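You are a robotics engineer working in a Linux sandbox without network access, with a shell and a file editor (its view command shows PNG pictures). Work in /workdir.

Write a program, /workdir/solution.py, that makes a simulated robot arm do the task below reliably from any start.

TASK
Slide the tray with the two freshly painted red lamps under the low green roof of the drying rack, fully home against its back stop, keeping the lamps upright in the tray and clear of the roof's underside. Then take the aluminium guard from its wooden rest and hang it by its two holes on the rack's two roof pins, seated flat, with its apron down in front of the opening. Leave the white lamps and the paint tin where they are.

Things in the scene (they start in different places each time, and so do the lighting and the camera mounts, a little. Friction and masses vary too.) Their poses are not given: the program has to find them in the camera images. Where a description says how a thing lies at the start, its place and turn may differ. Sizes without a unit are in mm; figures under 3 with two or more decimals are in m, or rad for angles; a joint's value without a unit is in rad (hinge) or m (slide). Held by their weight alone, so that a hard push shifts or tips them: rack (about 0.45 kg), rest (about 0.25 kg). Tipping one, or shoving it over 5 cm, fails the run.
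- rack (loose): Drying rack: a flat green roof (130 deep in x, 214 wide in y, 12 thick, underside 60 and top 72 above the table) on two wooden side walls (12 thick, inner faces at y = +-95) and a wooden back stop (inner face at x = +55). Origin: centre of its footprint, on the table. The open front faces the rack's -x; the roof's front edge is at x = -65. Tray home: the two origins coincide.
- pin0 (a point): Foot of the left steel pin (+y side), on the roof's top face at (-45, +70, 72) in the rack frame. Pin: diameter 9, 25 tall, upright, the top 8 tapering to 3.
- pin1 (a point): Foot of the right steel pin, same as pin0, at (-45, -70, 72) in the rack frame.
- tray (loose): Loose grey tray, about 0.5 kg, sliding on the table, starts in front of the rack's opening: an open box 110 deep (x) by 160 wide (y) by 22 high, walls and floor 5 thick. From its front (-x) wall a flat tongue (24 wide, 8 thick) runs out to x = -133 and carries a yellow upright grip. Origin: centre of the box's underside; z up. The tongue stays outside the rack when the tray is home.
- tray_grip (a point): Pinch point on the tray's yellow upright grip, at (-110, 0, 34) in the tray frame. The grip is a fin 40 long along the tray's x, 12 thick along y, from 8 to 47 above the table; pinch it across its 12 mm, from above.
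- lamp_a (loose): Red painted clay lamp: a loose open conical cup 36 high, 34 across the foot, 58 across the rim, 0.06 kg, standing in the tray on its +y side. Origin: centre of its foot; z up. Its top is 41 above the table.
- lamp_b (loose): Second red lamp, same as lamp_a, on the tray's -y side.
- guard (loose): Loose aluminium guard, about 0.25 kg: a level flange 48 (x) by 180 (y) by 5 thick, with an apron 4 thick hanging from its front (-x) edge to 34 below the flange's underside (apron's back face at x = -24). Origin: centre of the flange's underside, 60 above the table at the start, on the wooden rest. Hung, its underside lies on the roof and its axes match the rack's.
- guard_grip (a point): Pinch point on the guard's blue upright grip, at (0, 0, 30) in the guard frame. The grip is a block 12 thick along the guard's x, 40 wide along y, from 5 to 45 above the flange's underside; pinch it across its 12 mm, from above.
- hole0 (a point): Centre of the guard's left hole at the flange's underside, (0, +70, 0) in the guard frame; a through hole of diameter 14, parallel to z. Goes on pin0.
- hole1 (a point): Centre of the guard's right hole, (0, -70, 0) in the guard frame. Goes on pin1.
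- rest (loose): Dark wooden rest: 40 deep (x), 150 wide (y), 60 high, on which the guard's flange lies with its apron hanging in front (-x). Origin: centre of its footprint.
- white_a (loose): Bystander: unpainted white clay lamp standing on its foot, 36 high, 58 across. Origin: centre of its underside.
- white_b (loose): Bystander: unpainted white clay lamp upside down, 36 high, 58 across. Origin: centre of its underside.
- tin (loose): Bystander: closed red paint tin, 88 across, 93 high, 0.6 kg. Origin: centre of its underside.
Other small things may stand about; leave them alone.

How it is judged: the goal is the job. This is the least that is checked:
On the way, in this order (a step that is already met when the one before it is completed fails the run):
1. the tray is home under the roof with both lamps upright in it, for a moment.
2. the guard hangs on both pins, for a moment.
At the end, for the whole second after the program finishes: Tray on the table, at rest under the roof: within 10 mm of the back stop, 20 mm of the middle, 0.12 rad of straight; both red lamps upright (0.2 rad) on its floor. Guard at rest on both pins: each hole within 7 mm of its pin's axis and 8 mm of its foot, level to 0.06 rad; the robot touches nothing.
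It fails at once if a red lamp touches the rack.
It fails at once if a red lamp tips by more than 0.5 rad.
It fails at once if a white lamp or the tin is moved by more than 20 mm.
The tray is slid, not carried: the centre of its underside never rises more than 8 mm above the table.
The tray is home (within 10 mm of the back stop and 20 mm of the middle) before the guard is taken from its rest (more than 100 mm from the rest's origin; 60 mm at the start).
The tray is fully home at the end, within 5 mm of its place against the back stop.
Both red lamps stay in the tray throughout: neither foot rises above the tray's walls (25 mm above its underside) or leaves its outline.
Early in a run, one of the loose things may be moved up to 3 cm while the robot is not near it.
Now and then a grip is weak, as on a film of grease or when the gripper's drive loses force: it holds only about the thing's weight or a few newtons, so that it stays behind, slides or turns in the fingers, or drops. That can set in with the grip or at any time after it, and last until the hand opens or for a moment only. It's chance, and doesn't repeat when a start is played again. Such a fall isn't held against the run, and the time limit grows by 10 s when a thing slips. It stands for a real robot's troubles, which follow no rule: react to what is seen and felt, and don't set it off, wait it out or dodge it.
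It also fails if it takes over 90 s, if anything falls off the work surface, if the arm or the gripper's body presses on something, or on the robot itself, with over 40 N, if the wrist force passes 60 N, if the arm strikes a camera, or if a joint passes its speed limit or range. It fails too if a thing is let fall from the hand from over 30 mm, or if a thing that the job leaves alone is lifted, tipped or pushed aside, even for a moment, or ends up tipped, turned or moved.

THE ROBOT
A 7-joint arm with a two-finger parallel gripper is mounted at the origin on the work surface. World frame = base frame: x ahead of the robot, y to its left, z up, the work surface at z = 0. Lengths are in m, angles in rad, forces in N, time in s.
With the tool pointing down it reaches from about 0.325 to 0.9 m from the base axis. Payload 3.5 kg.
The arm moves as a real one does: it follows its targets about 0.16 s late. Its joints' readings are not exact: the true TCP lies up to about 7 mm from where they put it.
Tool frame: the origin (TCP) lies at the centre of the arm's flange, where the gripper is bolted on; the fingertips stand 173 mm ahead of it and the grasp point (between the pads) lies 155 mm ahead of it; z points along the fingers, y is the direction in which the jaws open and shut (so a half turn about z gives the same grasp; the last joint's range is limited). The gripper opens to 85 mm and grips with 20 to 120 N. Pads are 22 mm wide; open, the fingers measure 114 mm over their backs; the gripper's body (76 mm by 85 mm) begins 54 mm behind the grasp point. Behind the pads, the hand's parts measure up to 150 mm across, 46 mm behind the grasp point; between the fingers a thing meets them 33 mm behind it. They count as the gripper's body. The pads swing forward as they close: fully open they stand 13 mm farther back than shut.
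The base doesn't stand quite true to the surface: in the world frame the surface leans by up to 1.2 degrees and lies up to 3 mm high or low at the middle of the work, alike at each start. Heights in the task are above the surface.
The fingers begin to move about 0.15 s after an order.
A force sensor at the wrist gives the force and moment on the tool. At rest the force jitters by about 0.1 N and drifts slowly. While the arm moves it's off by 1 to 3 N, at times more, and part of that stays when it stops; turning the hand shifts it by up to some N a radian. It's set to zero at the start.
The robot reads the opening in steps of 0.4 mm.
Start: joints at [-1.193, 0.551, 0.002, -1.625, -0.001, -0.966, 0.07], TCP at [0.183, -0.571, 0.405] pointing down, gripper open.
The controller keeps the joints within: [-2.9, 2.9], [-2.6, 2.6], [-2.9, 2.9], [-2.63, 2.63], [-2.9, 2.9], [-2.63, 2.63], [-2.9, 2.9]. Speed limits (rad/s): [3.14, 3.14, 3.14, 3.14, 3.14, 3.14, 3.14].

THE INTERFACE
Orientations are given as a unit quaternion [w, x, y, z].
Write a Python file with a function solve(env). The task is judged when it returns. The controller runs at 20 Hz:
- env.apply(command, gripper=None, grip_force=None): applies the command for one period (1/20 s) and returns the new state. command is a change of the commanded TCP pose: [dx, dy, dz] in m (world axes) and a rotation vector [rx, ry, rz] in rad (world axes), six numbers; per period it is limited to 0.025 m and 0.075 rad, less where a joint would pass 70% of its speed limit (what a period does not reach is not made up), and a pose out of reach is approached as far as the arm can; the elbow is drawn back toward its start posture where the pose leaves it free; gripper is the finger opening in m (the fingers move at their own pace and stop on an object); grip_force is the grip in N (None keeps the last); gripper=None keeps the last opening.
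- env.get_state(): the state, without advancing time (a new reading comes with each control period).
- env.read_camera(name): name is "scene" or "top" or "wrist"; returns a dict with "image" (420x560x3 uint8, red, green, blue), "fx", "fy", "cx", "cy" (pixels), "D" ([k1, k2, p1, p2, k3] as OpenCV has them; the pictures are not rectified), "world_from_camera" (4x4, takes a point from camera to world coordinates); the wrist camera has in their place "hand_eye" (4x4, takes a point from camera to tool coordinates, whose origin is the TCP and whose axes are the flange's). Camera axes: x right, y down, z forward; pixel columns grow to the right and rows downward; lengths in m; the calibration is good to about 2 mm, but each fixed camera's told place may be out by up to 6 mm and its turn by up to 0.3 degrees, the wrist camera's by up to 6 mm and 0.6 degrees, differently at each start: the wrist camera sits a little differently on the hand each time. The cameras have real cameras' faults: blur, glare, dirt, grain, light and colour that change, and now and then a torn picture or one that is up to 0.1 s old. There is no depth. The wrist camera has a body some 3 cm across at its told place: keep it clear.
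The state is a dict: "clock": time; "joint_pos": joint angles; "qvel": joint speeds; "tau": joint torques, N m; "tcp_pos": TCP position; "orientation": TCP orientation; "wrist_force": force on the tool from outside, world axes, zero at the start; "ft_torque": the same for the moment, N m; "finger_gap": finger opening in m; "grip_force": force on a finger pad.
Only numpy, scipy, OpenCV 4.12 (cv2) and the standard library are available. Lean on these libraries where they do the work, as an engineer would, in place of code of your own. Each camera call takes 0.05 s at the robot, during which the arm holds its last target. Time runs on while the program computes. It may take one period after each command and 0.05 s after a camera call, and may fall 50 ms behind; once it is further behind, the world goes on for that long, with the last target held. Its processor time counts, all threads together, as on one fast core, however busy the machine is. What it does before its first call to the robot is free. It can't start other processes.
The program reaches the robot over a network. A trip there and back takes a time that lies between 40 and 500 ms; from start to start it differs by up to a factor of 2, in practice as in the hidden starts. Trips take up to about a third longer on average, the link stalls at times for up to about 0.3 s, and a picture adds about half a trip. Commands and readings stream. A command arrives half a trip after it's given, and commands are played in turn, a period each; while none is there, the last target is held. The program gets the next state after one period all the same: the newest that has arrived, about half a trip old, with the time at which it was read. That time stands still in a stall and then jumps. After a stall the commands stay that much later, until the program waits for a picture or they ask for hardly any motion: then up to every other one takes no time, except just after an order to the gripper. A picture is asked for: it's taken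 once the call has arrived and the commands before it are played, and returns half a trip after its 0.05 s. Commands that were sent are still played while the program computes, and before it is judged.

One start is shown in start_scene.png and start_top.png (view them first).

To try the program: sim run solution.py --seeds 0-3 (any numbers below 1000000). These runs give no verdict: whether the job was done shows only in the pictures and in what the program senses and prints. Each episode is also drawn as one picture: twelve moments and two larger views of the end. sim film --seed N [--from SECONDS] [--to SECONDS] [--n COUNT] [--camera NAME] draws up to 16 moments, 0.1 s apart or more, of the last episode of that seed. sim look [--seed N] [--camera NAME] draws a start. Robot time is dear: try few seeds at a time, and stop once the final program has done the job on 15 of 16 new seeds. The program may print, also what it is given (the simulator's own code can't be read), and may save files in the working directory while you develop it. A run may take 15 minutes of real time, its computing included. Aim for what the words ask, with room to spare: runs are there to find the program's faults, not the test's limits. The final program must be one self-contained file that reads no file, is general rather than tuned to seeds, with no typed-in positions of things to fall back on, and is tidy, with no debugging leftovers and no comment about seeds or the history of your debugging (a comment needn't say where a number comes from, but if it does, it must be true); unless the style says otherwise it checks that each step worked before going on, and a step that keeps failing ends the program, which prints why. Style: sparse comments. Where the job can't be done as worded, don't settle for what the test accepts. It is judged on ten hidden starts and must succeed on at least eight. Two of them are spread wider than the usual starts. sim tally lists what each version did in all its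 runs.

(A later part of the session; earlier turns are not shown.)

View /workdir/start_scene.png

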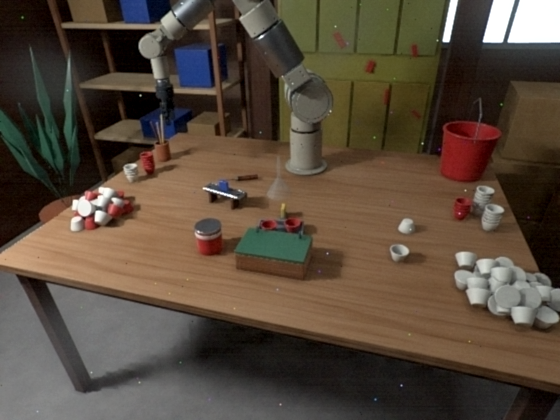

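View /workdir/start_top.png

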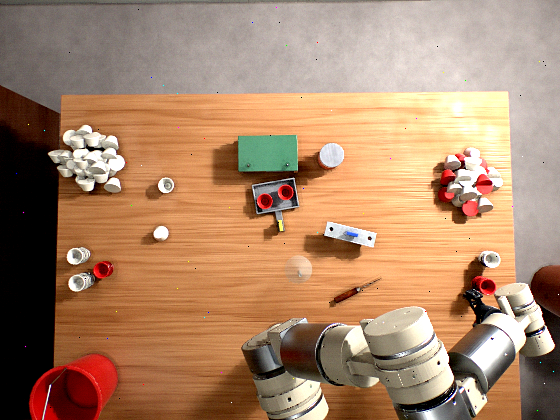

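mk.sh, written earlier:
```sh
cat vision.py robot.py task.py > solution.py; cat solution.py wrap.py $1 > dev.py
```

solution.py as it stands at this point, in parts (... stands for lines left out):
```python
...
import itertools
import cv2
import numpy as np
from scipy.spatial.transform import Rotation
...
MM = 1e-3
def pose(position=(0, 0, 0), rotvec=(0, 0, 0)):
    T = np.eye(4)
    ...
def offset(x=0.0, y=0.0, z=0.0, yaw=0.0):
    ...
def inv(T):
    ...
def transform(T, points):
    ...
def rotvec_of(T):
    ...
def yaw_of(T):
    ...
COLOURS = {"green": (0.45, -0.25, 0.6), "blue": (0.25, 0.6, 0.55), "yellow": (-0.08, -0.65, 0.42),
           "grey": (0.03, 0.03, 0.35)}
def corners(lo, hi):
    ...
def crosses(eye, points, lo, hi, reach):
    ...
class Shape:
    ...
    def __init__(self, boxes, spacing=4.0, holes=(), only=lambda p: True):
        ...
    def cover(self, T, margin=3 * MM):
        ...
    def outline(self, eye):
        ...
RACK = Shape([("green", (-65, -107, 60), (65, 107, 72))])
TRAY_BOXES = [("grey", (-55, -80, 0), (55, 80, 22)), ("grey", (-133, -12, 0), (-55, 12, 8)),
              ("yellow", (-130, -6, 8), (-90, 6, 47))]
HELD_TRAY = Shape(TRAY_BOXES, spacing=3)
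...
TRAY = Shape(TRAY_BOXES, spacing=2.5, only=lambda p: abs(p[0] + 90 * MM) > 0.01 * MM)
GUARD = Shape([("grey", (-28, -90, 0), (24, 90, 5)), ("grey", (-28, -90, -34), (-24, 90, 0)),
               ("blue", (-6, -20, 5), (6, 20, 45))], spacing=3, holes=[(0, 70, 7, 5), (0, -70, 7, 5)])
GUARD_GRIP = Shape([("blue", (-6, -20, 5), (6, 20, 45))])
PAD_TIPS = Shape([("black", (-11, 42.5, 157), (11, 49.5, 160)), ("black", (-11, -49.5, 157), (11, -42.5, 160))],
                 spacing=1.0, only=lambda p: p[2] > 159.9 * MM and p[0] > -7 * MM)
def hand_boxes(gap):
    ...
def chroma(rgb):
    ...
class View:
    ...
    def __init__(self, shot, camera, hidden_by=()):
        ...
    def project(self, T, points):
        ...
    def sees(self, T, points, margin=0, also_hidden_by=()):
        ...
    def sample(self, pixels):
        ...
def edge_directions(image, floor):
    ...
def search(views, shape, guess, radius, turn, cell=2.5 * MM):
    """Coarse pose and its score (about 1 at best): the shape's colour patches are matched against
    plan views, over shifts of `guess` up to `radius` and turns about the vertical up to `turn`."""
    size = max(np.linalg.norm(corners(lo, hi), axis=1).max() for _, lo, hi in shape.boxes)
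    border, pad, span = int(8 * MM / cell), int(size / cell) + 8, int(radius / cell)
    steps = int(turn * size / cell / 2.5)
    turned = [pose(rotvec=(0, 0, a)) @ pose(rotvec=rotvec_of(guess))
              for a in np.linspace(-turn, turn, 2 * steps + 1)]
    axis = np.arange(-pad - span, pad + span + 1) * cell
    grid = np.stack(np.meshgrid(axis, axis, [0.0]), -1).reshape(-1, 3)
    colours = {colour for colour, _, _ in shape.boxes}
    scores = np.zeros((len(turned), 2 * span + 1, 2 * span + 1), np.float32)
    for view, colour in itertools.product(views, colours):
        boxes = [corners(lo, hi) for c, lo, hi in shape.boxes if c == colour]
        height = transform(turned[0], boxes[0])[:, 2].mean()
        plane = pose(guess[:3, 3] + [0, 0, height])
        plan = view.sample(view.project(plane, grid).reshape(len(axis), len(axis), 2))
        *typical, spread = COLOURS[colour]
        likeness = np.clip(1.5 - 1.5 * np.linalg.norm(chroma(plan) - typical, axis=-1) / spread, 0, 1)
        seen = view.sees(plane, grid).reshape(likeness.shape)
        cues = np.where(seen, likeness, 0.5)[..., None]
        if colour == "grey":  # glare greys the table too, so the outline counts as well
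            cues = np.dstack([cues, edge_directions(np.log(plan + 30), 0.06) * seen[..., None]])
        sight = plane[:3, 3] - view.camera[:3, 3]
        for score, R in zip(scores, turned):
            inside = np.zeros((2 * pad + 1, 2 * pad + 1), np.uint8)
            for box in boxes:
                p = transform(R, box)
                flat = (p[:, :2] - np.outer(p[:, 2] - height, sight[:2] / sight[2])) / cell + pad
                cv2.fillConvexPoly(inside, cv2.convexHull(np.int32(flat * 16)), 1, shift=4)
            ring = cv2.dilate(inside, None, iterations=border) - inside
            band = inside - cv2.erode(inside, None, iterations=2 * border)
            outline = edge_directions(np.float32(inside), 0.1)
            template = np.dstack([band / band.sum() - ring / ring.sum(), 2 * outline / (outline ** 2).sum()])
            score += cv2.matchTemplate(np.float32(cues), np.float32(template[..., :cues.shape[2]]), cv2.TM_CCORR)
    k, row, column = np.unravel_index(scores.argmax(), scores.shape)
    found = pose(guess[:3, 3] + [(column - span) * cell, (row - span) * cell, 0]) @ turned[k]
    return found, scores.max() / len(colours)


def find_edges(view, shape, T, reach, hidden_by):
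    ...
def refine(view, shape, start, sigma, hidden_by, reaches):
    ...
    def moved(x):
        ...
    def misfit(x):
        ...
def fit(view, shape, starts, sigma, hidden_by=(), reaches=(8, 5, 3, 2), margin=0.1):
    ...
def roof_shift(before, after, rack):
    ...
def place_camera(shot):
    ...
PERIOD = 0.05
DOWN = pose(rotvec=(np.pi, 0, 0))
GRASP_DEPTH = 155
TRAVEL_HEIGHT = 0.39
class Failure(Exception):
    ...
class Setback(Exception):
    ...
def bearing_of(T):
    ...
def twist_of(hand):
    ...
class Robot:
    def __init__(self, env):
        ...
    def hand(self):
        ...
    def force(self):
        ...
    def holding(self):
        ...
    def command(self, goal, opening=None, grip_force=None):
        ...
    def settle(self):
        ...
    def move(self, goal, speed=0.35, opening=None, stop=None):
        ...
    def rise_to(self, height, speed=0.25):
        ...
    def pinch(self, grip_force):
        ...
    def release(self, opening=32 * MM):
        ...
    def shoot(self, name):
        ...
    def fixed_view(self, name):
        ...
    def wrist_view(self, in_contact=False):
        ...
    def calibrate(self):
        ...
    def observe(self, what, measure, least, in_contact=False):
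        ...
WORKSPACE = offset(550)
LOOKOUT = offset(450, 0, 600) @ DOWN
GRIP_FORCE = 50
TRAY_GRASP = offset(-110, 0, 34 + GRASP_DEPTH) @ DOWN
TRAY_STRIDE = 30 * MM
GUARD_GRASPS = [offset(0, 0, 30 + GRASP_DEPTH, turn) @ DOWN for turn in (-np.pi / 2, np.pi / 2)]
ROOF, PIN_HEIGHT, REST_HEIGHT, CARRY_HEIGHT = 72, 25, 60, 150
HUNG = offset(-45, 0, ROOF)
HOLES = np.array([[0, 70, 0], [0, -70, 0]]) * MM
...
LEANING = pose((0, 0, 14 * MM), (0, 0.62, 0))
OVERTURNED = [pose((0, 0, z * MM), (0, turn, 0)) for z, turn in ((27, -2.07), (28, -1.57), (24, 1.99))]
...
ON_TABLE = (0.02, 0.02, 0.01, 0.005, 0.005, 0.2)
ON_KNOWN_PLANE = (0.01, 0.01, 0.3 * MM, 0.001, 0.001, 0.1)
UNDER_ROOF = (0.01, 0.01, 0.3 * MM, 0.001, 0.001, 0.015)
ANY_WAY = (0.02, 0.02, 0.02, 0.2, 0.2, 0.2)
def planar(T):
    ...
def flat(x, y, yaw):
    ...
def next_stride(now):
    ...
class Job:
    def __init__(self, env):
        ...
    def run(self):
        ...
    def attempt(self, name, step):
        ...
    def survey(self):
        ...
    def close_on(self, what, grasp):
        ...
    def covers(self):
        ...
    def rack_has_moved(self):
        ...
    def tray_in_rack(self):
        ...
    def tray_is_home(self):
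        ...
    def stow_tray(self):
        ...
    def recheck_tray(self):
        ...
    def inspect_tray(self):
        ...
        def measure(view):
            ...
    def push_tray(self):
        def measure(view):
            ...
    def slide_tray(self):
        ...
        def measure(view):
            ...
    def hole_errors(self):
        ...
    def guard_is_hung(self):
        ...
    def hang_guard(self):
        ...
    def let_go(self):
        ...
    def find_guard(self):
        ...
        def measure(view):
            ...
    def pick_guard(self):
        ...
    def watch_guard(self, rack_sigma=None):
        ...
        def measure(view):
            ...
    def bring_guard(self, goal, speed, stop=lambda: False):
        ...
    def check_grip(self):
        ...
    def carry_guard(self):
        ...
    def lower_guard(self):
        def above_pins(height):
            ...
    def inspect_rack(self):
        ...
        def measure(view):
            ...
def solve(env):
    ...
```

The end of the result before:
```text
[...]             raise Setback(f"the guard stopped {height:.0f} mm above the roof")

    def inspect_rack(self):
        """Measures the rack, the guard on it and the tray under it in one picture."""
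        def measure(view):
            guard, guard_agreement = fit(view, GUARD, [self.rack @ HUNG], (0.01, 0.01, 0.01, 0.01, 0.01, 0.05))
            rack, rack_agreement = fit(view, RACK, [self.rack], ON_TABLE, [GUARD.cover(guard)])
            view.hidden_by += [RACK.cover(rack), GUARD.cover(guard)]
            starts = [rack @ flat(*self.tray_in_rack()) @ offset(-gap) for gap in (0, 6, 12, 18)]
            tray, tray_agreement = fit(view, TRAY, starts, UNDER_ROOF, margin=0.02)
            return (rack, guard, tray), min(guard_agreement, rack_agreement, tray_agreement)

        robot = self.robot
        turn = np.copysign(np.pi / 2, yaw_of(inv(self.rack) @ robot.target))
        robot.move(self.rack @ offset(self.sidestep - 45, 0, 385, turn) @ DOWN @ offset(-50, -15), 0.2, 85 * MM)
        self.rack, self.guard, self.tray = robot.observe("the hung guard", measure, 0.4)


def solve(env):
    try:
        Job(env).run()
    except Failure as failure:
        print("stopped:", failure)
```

```bash
cd /workdir && sed -n 298,505p solution.py
```

```text

# ---------------------------------------------------------------- robot

PERIOD = 0.05
DOWN = pose(rotvec=(np.pi, 0, 0))
GRASP_DEPTH = 155
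TRAVEL_HEIGHT = 0.39


class Failure(Exception):
    """The job cannot go on."""


class Setback(Exception):
    """This attempt at a step went wrong; the step may be tried again."""


def bearing_of(T):
    return np.arctan2(T[1, 3], T[0, 3])


def twist_of(hand):
    """The hand's turn away from pointing its x axis outward from the base."""
    return (yaw_of(hand) - bearing_of(hand) + np.pi) % (2 * np.pi) - np.pi


class Robot:
    def __init__(self, env):
        self.env, self.state = env, env.get_state()
        self.target = self.hand
        self.hand_eye = None

    @property
    def hand(self):
        turn = Rotation.from_quat(self.state["orientation"], scalar_first=True)
        return pose(self.state["tcp_pos"], turn.as_rotvec())

    @property
    def force(self):
        return np.array(self.state["wrist_force"])

    @property
    def holding(self):
        return 8 * MM < self.state["finger_gap"] < 16 * MM

    def command(self, goal, opening=None, grip_force=None):
        change = np.r_[goal[:3, 3] - self.target[:3, 3], rotvec_of(goal @ inv(self.target))]
        self.state, self.target = self.env.apply(change, opening, grip_force), goal

    def settle(self):
        """Waits for the arm to stop, and returns the wrist force at rest."""
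        recent = []
        for _ in range(25):
            self.command(self.target)
            if not recent or self.state["clock"] > recent[-1]["clock"]:
                recent.append(self.state)
            if len(recent) > 4 and np.ptp([s["tcp_pos"] for s in recent[-3:]], axis=0).max() < 0.4 * MM:
                break
        return np.mean([s["wrist_force"] for s in recent[-2:]], axis=0)

    def move(self, goal, speed=0.35, opening=None, stop=None):
        """Smooth move, curving round the base, at a mean `speed`. Returns False if `stop()` cut it short."""
        start = self.target
        sweep = np.array([0, 0, bearing_of(goal) - bearing_of(start)])
        turn = sweep + [0, 0, twist_of(goal) - twist_of(start)]
        tilt = rotvec_of(goal @ inv(pose(rotvec=turn) @ start))
        shift = transform(pose(rotvec=-sweep), goal[:3, 3]) - start[:3, 3]
        distance = np.linalg.norm(goal[:3, 3] - start[:3, 3])
        duration = max(distance / speed, np.sqrt(distance / 0.25), abs(turn[2]) / 0.9, np.linalg.norm(tilt) / 0.4, 0.2)
        for s in (1 - np.cos(np.linspace(0, np.pi, int(duration / PERIOD) + 2)[1:])) / 2:
            waypoint = pose(rotvec=s * tilt) @ pose(rotvec=s * turn) @ start
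            waypoint[:3, 3] = transform(pose(rotvec=s * sweep), start[:3, 3] + s * shift)
            self.command(waypoint, opening)
            if stop and stop():
                return False
        return True

    def rise_to(self, height, speed=0.25):
        if self.target[2, 3] < height:
            self.move(pose((0, 0, height - self.target[2, 3])) @ self.target, speed)

    def pinch(self, grip_force):
        for _ in range(40):
            self.command(self.target, 0.0, grip_force)
            if self.state["grip_force"] > 0.6 * grip_force or self.state["finger_gap"] < 4 * MM:
                break
        return self.holding

    def release(self, opening=32 * MM):
        for _ in range(30):
            self.command(self.target, opening)
            if self.state["finger_gap"] > opening - 2 * MM:
                break

    def shoot(self, name):
        shot = self.env.read_camera(name)
        self.state = self.env.get_state()
        return shot

    def fixed_view(self, name):
        shot = self.shoot(name)
        return View(shot, shot["world_from_camera"])

    def wrist_view(self, in_contact=False):
        shot = self.shoot("wrist")
        hand = self.hand
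        if not in_contact:
            self.target = hand
        return View(shot, hand @ self.hand_eye, [(hand, hand_boxes(self.state["finger_gap"]))])

    def calibrate(self):
        for _ in range(4):
            self.hand_eye, agreement = place_camera(self.shoot("wrist"))
            if agreement > 0.7:
                return
        raise Failure("the wrist camera does not see the fingertips")

    def observe(self, what, measure, least, in_contact=False):
        """Takes wrist pictures until `measure(view)` gives a result that agrees well enough with one."""
        self.settle()
        for _ in range(3):
            result, agreement = measure(self.wrist_view(in_contact))
            if agreement >= least:
                return result
        raise Setback(f"{what} is not where it should be seen")


# ---------------------------------------------------------------- the job

WORKSPACE = offset(550)
LOOKOUT = offset(450, 0, 600) @ DOWN
GRIP_FORCE = 50
TRAY_GRASP = offset(-110, 0, 34 + GRASP_DEPTH) @ DOWN
TRAY_STRIDE = 30 * MM
GUARD_GRASPS = [offset(0, 0, 30 + GRASP_DEPTH, turn) @ DOWN for turn in (-np.pi / 2, np.pi / 2)]
ROOF, PIN_HEIGHT, REST_HEIGHT, CARRY_HEIGHT = 72, 25, 60, 150
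HUNG = offset(-45, 0, ROOF)
HOLES = np.array([[0, 70, 0], [0, -70, 0]]) * MM
# A fallen guard leans on its apron's foot and its flange's back edge, or else lies with its grip down or sideways.
LEANING = pose((0, 0, 14 * MM), (0, 0.62, 0))
OVERTURNED = [pose((0, 0, z * MM), (0, turn, 0)) for z, turn in ((27, -2.07), (28, -1.57), (24, 1.99))]

# How far a fit may move from its start: along x, y, z (m) and about them (rad).
ON_TABLE = (0.02, 0.02, 0.01, 0.005, 0.005, 0.2)
ON_KNOWN_PLANE = (0.01, 0.01, 0.3 * MM, 0.001, 0.001, 0.1)
UNDER_ROOF = (0.01, 0.01, 0.3 * MM, 0.001, 0.001, 0.015)
ANY_WAY = (0.02, 0.02, 0.02, 0.2, 0.2, 0.2)


def planar(T):
    """x, y (m) and yaw of a pose."""
    return np.array([T[0, 3], T[1, 3], yaw_of(T)])


def flat(x, y, yaw):
    return pose((x, y, 0), (0, 0, yaw))


def next_stride(now):
    """The tray's next x, y and yaw in the rack frame: line up outside, go in, meet the back stop."""
    x, y, yaw = now
    if x > -12 * MM:
        return np.array([2.5 * MM, y, 0])
    if x > -118 * MM or (abs(y) < 8 * MM and abs(yaw) < 0.04):
        return np.array([min(x + TRAY_STRIDE, -6 * MM), y / 2, 0])
    mouth = np.array([-130 * MM, np.clip(y, -4 * MM, 4 * MM), 0])
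    swing = np.linalg.norm((mouth - now) * [1, 1, 0.11])
    x, y, yaw = now + (mouth - now) * min(1, TRAY_STRIDE / swing)
    clear_of_walls = -(75 + 55 * np.cos(yaw) + 80 * abs(np.sin(yaw))) * MM
    return np.array([min(x, clear_of_walls), y, yaw])


class Job:
    def __init__(self, env):
        self.robot = Robot(env)
        self.rack = self.tray = self.guard = None
        self.guard_hint = self.guard_in_hand = self.earlier_scene = self.free_force = None
        self.sidestep = 0

    def run(self):
        self.robot.calibrate()
        self.rack, self.guard_hint = self.attempt("surveying the table", self.survey)
        self.attempt("sliding the tray home", self.stow_tray)
        self.attempt("hanging the guard", self.hang_guard)
        self.attempt("keeping the tray home", self.recheck_tray)
        x, y, yaw = self.tray_in_rack()
        print(f"done: tray ({x / MM:.1f}, {y / MM:.1f}) mm and {yaw:.3f} rad from home; "
              f"holes {self.hole_errors().round(1).tolist()} mm from the pins' feet")

    def attempt(self, name, step):
        """Tries a step up to four times, looking from a little to the side (mm) in case of glare."""
        for self.sidestep in (0, 40, -40, 0):
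            try:
                return step()
            except Setback as setback:
                reason = setback
                print(f"{self.robot.state['clock']:.1f} s, {name}: {reason}")
        raise Failure(f"{name} keeps failing: {reason}")

    def survey(self):
        """Rough poses of the rack and the guard, from both fixed cameras and the raised wrist camera."""
        robot = self.robot
        views = [robot.fixed_view(name) for name in ("top", "scene")]
        robot.rise_to(TRAVEL_HEIGHT)
        robot.move(offset(y=self.sidestep) @ LOOKOUT, opening=70 * MM)
        robot.settle()
        views.append(robot.wrist_view())
        rack, rack_score = search(views, RACK, WORKSPACE, 0.5, np.pi / 2, 5 * MM)
```

```bash
cd /workdir && sed -i 's/                flat = (p\[:, :2\]/                footprint = (p[:, :2]/; s/np.int32(flat \* 16)/np.int32(footprint * 16)/' vision.py && sh mk.sh && grep -n footprint solution.py && time sim run solution.py --seeds 100-103
```

```text
188:                footprint = (p[:, :2] - np.outer(p[:, 2] - height, sight[:2] / sight[2])) / cell + pad
189:                cv2.fillConvexPoly(inside, cv2.convexHull(np.int32(footprint * 16)), 1, shift=4)
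seed 100: ran (43.83 s, 1.1 s of it while the program computed)
  peaks (forces smoothed over 0.04 s; joint_speed as a share of its limit): {'wrist_N': 14.3, 'joint_speed': 0.27}
  printed:
    done: tray (-0.2, -1.6) mm and -0.010 rad from home; holes [[-0.3, 0.4, 1.6], [-0.1, 0.4, 3.0]] mm from the pins' feet
seed 101: ran (46.5 s, 1.21 s of it while the program computed)
  peaks (forces smoothed over 0.04 s; joint_speed as a share of its limit): {'wrist_N': 13.96, 'joint_speed': 0.24}
  printed:
    done: tray (0.1, -1.4) mm and -0.003 rad from home; holes [[0.1, -0.0, 1.6], [-0.1, -0.0, 2.2]] mm from the pins' feet
seed 102: ran (44.58 s, 1.18 s of it while the program computed)
  peaks (forces smoothed over 0.04 s; joint_speed as a share of its limit): {'wrist_N': 15.35, 'joint_speed': 0.26}
  printed:
    done: tray (1.1, -3.5) mm and -0.014 rad from home; holes [[1.1, 0.2, -0.5], [0.5, 0.2, -0.1]] mm from the pins' feet
seed 103: ran (48.04 s, 1.21 s of it while the program computed)
  peaks (forces smoothed over 0.04 s; joint_speed as a share of its limit): {'wrist_N': 14.39, 'joint_speed': 0.26}
  printed:
    done: tray (0.1, -0.5) mm and -0.005 rad from home; holes [[0.7, -0.3, 1.8], [0.5, -0.3, 2.1]] mm from the pins' feet
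seed 100 drawn, picture: /workdir/pics/film_33_100.png
seed 101 drawn, picture: /workdir/pics/film_33_101.png
seed 102 drawn, picture: /workdir/pics/film_33_102.png
seed 103 drawn, picture: /workdir/pics/film_33_103.png
4 run

real	0m57.419s
user	0m0.037s
sys	0m0.005s
```

View /workdir/pics/film_33_100.png

View /workdir/pics/film_33_103.png

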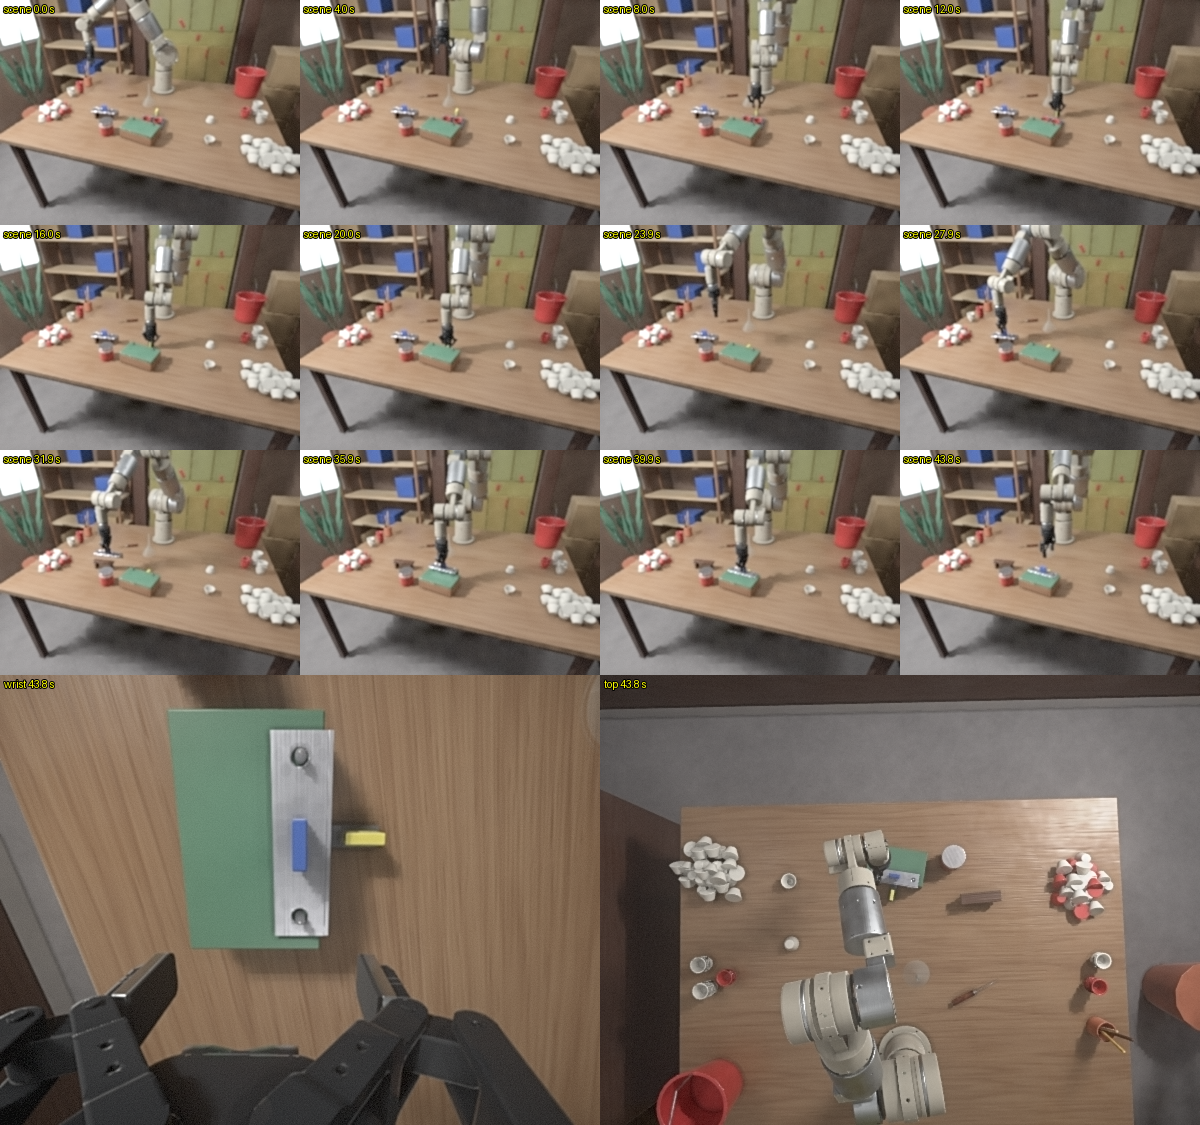

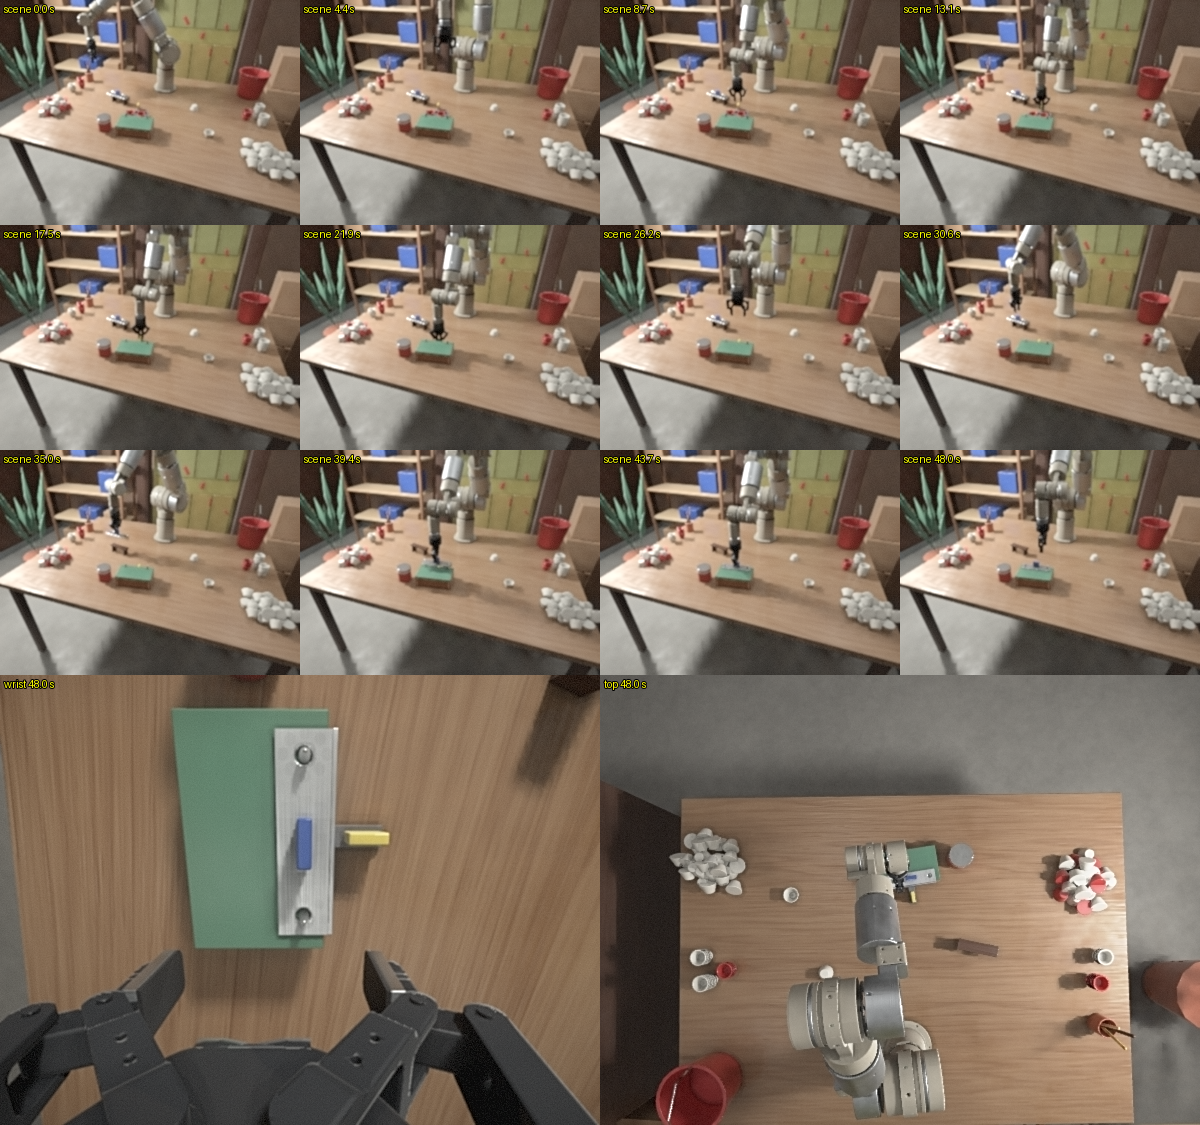

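```bash
cd /workdir && sim run solution.py --seeds 104-107
```

```text
seed 104: ran (46.53 s, 1.23 s of it while the program computed)
  peaks (forces smoothed over 0.04 s; joint_speed as a share of its limit): {'wrist_N': 12.49, 'joint_speed': 0.25}
  printed:
    done: tray (-0.2, -2.7) mm and -0.011 rad from home; holes [[-0.2, 0.4, 1.3], [-0.3, 0.4, 1.8]] mm from the pins' feet
seed 105: ran (44.34 s, 1.22 s of it while the program computed)
  peaks (forces smoothed over 0.04 s; joint_speed as a share of its limit): {'wrist_N': 12.47, 'joint_speed': 0.26}
  printed:
    done: tray (0.5, -0.9) mm and -0.002 rad from home; holes [[1.7, -0.2, 1.2], [0.9, -0.2, 1.4]] mm from the pins' feet
seed 106: ran (48.44 s, 1.23 s of it while the program computed)
  peaks (forces smoothed over 0.04 s; joint_speed as a share of its limit): {'wrist_N': 12.04, 'joint_speed': 0.26}
  printed:
    done: tray (0.8, -0.3) mm and -0.010 rad from home; holes [[1.3, -0.1, 0.6], [1.1, -0.1, 1.4]] mm from the pins' feet
seed 107: ran (47.01 s, 1.22 s of it while the program computed)
  peaks (forces smoothed over 0.04 s; joint_speed as a share of its limit): {'wrist_N': 15.59, 'joint_speed': 0.28}
  printed:
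    done: tray (1.1, -0.1) mm and -0.007 rad from home; holes [[1.4, -0.3, 0.2], [0.9, -0.3, 0.8]] mm from the pins' feet
seed 104 drawn, picture: /workdir/pics/film_37_104.png
seed 105 drawn, picture: /workdir/pics/film_37_105.png
seed 106 drawn, picture: /workdir/pics/film_37_106.png
seed 107 drawn, picture: /workdir/pics/film_37_107.png
4 run
```

```bash
cd /workdir && sim run solution.py --seeds 108-111
```

```text
seed 108: ran (46.23 s, 1.23 s of it while the program computed)
  peaks (forces smoothed over 0.04 s; joint_speed as a share of its limit): {'wrist_N': 11.98, 'joint_speed': 0.25}
  printed:
    done: tray (0.0, -1.5) mm and -0.004 rad from home; holes [[0.7, 0.0, 0.9], [0.2, 0.0, 1.7]] mm from the pins' feet
seed 109: ran (48.72 s, 1.12 s of it while the program computed)
  peaks (forces smoothed over 0.04 s; joint_speed as a share of its limit): {'wrist_N': 12.7, 'joint_speed': 0.29}
  printed:
    done: tray (0.3, -3.8) mm and -0.008 rad from home; holes [[0.8, -0.4, 0.9], [0.3, -0.4, 0.9]] mm from the pins' feet
seed 110: ran (49.44 s, 1.16 s of it while the program computed)
  peaks (forces smoothed over 0.04 s; joint_speed as a share of its limit): {'wrist_N': 16.17, 'joint_speed': 0.25}
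  printed:
    done: tray (0.1, -0.4) mm and -0.010 rad from home; holes [[0.8, -0.0, 1.5], [0.1, -0.0, 1.7]] mm from the pins' feet
seed 111: ran (43.95 s, 1.12 s of it while the program computed)
  peaks (forces smoothed over 0.04 s; joint_speed as a share of its limit): {'wrist_N': 13.93, 'joint_speed': 0.25}
  printed:
    done: tray (0.1, -0.1) mm and -0.007 rad from home; holes [[0.3, -0.0, 1.5], [-0.5, -0.0, 1.7]] mm from the pins' feet
seed 108 drawn, picture: /workdir/pics/film_41_108.png
seed 109 drawn, picture: /workdir/pics/film_41_109.png
seed 110 drawn, picture: /workdir/pics/film_41_110.png
seed 111 drawn, picture: /workdir/pics/film_41_111.png
4 run
```

```bash
cd /workdir && sim run solution.py --seeds 112-115; sim tally
```

```text
seed 112: ran (48.81 s, 1.13 s of it while the program computed)
  peaks (forces smoothed over 0.04 s; joint_speed as a share of its limit): {'wrist_N': 12.84, 'joint_speed': 0.32}
  printed:
    done: tray (1.0, -1.9) mm and -0.007 rad from home; holes [[1.5, -0.1, 0.4], [0.9, -0.1, 0.9]] mm from the pins' feet
seed 113: ran (49.92 s, 1.2 s of it while the program computed)
  peaks (forces smoothed over 0.04 s; joint_speed as a share of its limit): {'wrist_N': 15.52, 'joint_speed': 0.25}
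  printed:
    done: tray (0.6, -4.1) mm and -0.008 rad from home; holes [[0.2, -0.6, 0.6], [-0.3, -0.6, 1.2]] mm from the pins' feet
seed 114: ran (46.48 s, 1.2 s of it while the program computed)
  peaks (forces smoothed over 0.04 s; joint_speed as a share of its limit): {'wrist_N': 16.55, 'joint_speed': 0.27}
  printed:
    done: tray (0.1, -0.7) mm and -0.007 rad from home; holes [[-0.2, -0.2, 1.5], [-0.7, -0.2, 2.1]] mm from the pins' feet
seed 115: ran (46.75 s, 1.18 s of it while the program computed)
  peaks (forces smoothed over 0.04 s; joint_speed as a share of its limit): {'wrist_N': 14.03, 'joint_speed': 0.3}
  printed:
    done: tray (1.3, -2.1) mm and -0.014 rad from home; holes [[1.6, -0.8, -1.0], [0.5, -0.8, -0.1]] mm from the pins' feet
seed 112 drawn, picture: /workdir/pics/film_45_112.png
seed 113 drawn, picture: /workdir/pics/film_45_113.png
seed 114 drawn, picture: /workdir/pics/film_45_114.png
seed 115 drawn, picture: /workdir/pics/film_45_115.png
4 run
versions 1-3: 4 runs
version 4, dev.py: 4 runs, on seeds 10-13; peak wrist force 18 N, highest fall 0 mm, largest shift of a thing to be left alone 0 mm
version 5, dev.py: 2 runs, on seeds 11-12; peak wrist force 18 N, highest fall 0 mm, largest shift of a thing to be left alone 0 mm
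version 6, dev.py: 4 runs, on seeds 17,21,23,35; peak wrist force 16 N, highest fall 0 mm, largest shift of a thing to be left alone 0 mm
version 7, dev.py: 8 runs, on seeds 14-16,18-19,23-24,37; peak wrist force 19 N, highest fall 0 mm, largest shift of a thing to be left alone 0 mm
version 8, dev_a.py: 1 runs, on seeds 25; peak wrist force 14 N, highest fall 22 mm, largest shift of a thing to be left alone 0 mm
version 9, dev_b.py: 1 runs, on seeds 27; peak wrist force 17 N, highest fall 0 mm, largest shift of a thing to be left alone 0 mm
version 10, dev_c.py: 1 runs, on seeds 28; peak wrist force 1 N, highest fall 0 mm, largest shift of a thing to be left alone 0 mm
version 11, dev_a.py: 1 runs, on seeds 29; peak wrist force 13 N, highest fall 44 mm, largest shift of a thing to be left alone 0 mm
version 12, dev_c.py: 1 runs, on seeds 28; peak wrist force 19 N, highest fall 0 mm, largest shift of a thing to be left alone 0 mm
version 13, dev_e.py: 1 runs, on seeds 30; peak wrist force 14 N, highest fall 0 mm, largest shift of a thing to be left alone 0 mm
version 14, dev_e.py: 1 runs, on seeds 31; peak wrist force 13 N, highest fall 0 mm, largest shift of a thing to be left alone 0 mm
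version 15, solution.py as it stands: 16 runs, on seeds 100-115; peak wrist force 17 N, highest fall 2 mm, largest shift of a thing to be left alone 0 mm
```

```bash
cd /workdir && python3 -c "
import cv2,glob,numpy as np
w=[];t=[]
for s in range(100,116):
    im=cv2.imread(glob.glob(f'pics/film_*_{s}.png')[0])
    a=im[675:1000,120:470].copy(); cv2.putText(a,str(s),(5,315),0,0.7,(0,255,255),2); w.append(a)
    b=cv2.resize(im[780:1050,720:1090],(350,255)); cv2.putText(b,str(s),(5,245),0,0.7,(0,255,255),2); t.append(b)
g=lambda l:np.vstack([np.hstack(l[i:i+4]) for i in range(0,16,4)])
cv2.imwrite('ends.png',g(w)); cv2.imwrite('ends_top.png',g(t))
"; cat vision.py robot.py task.py | cmp - solution.py && grep -nE "open\(|pickle|seed|debug" solution.py
```

View /workdir/ends.png

View /workdir/ends_top.png

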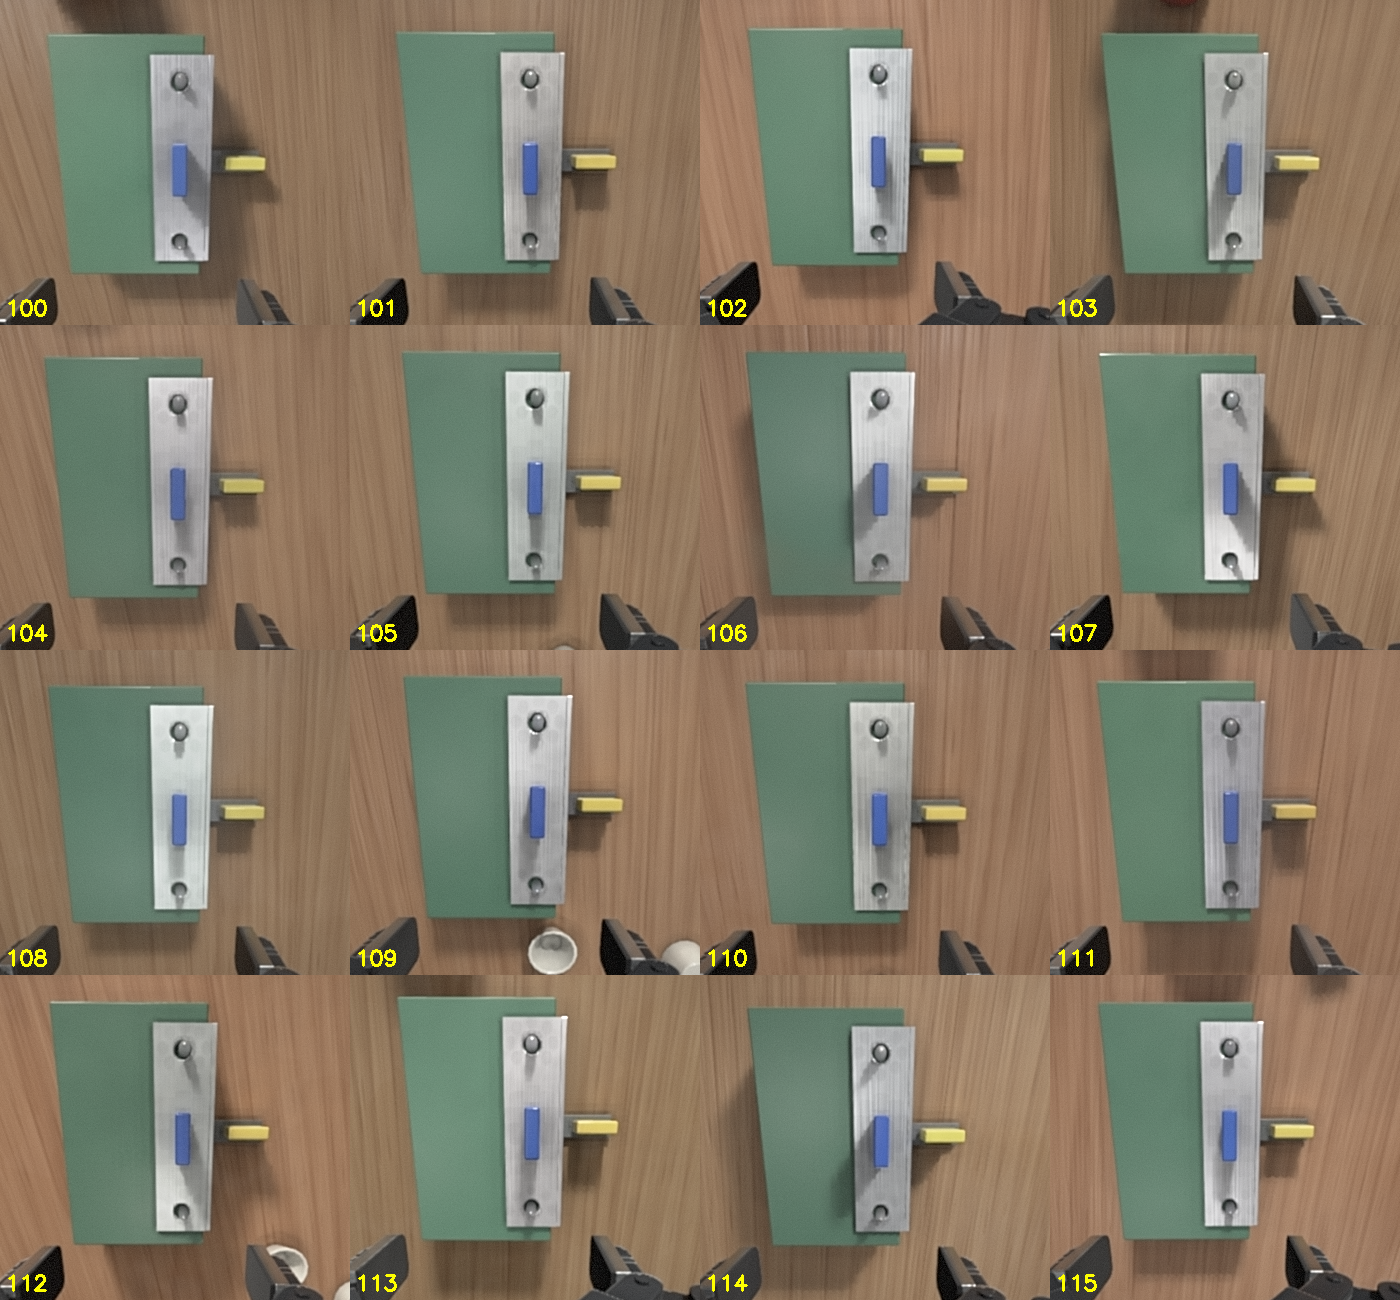

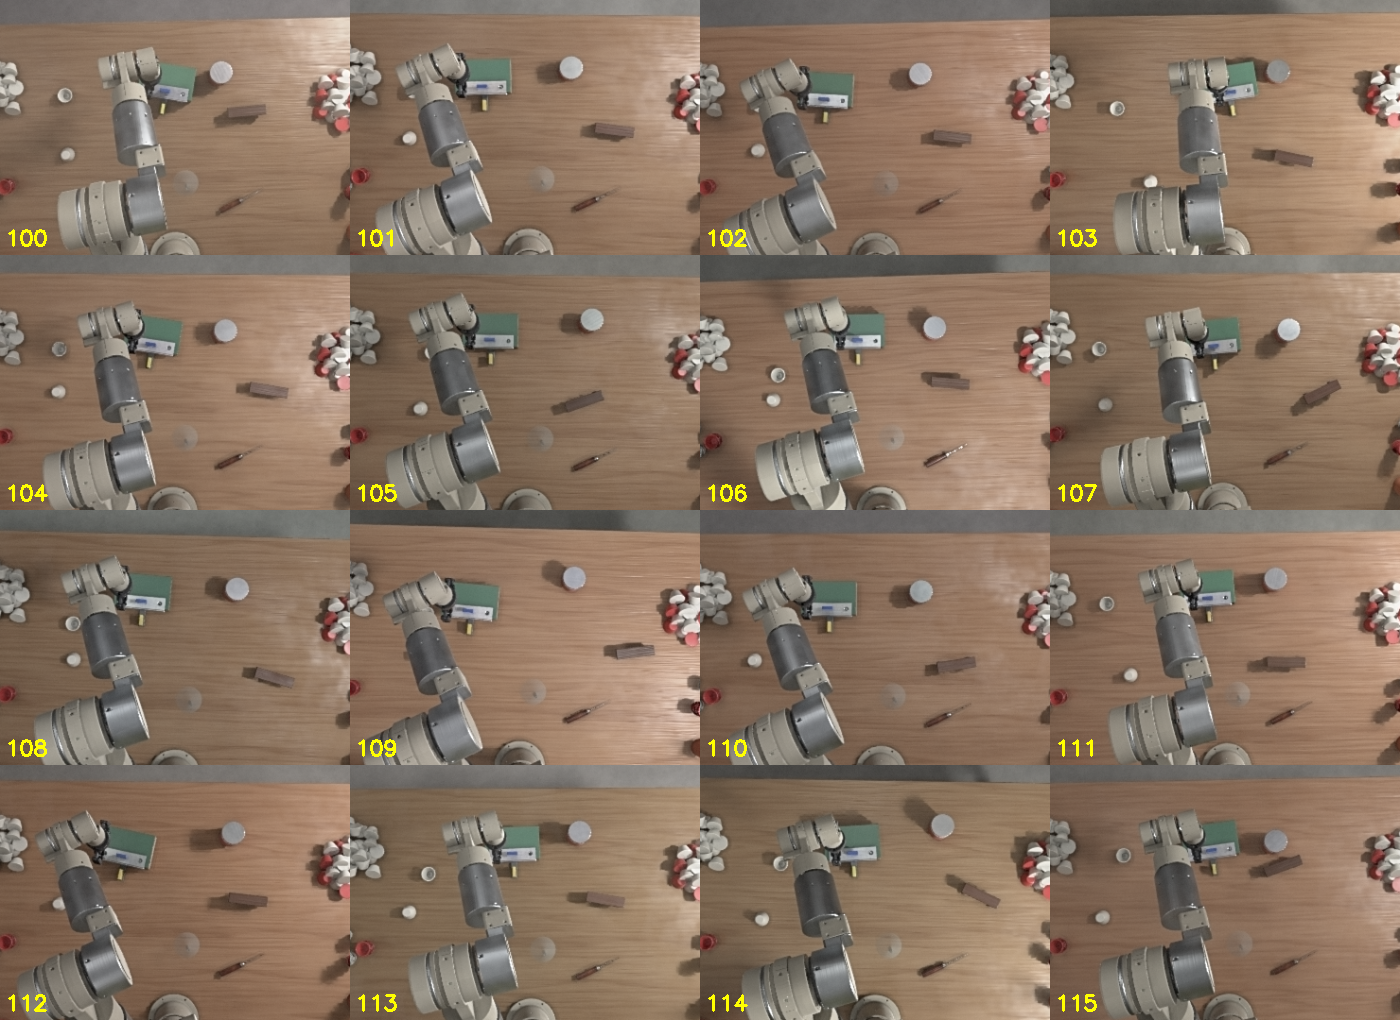

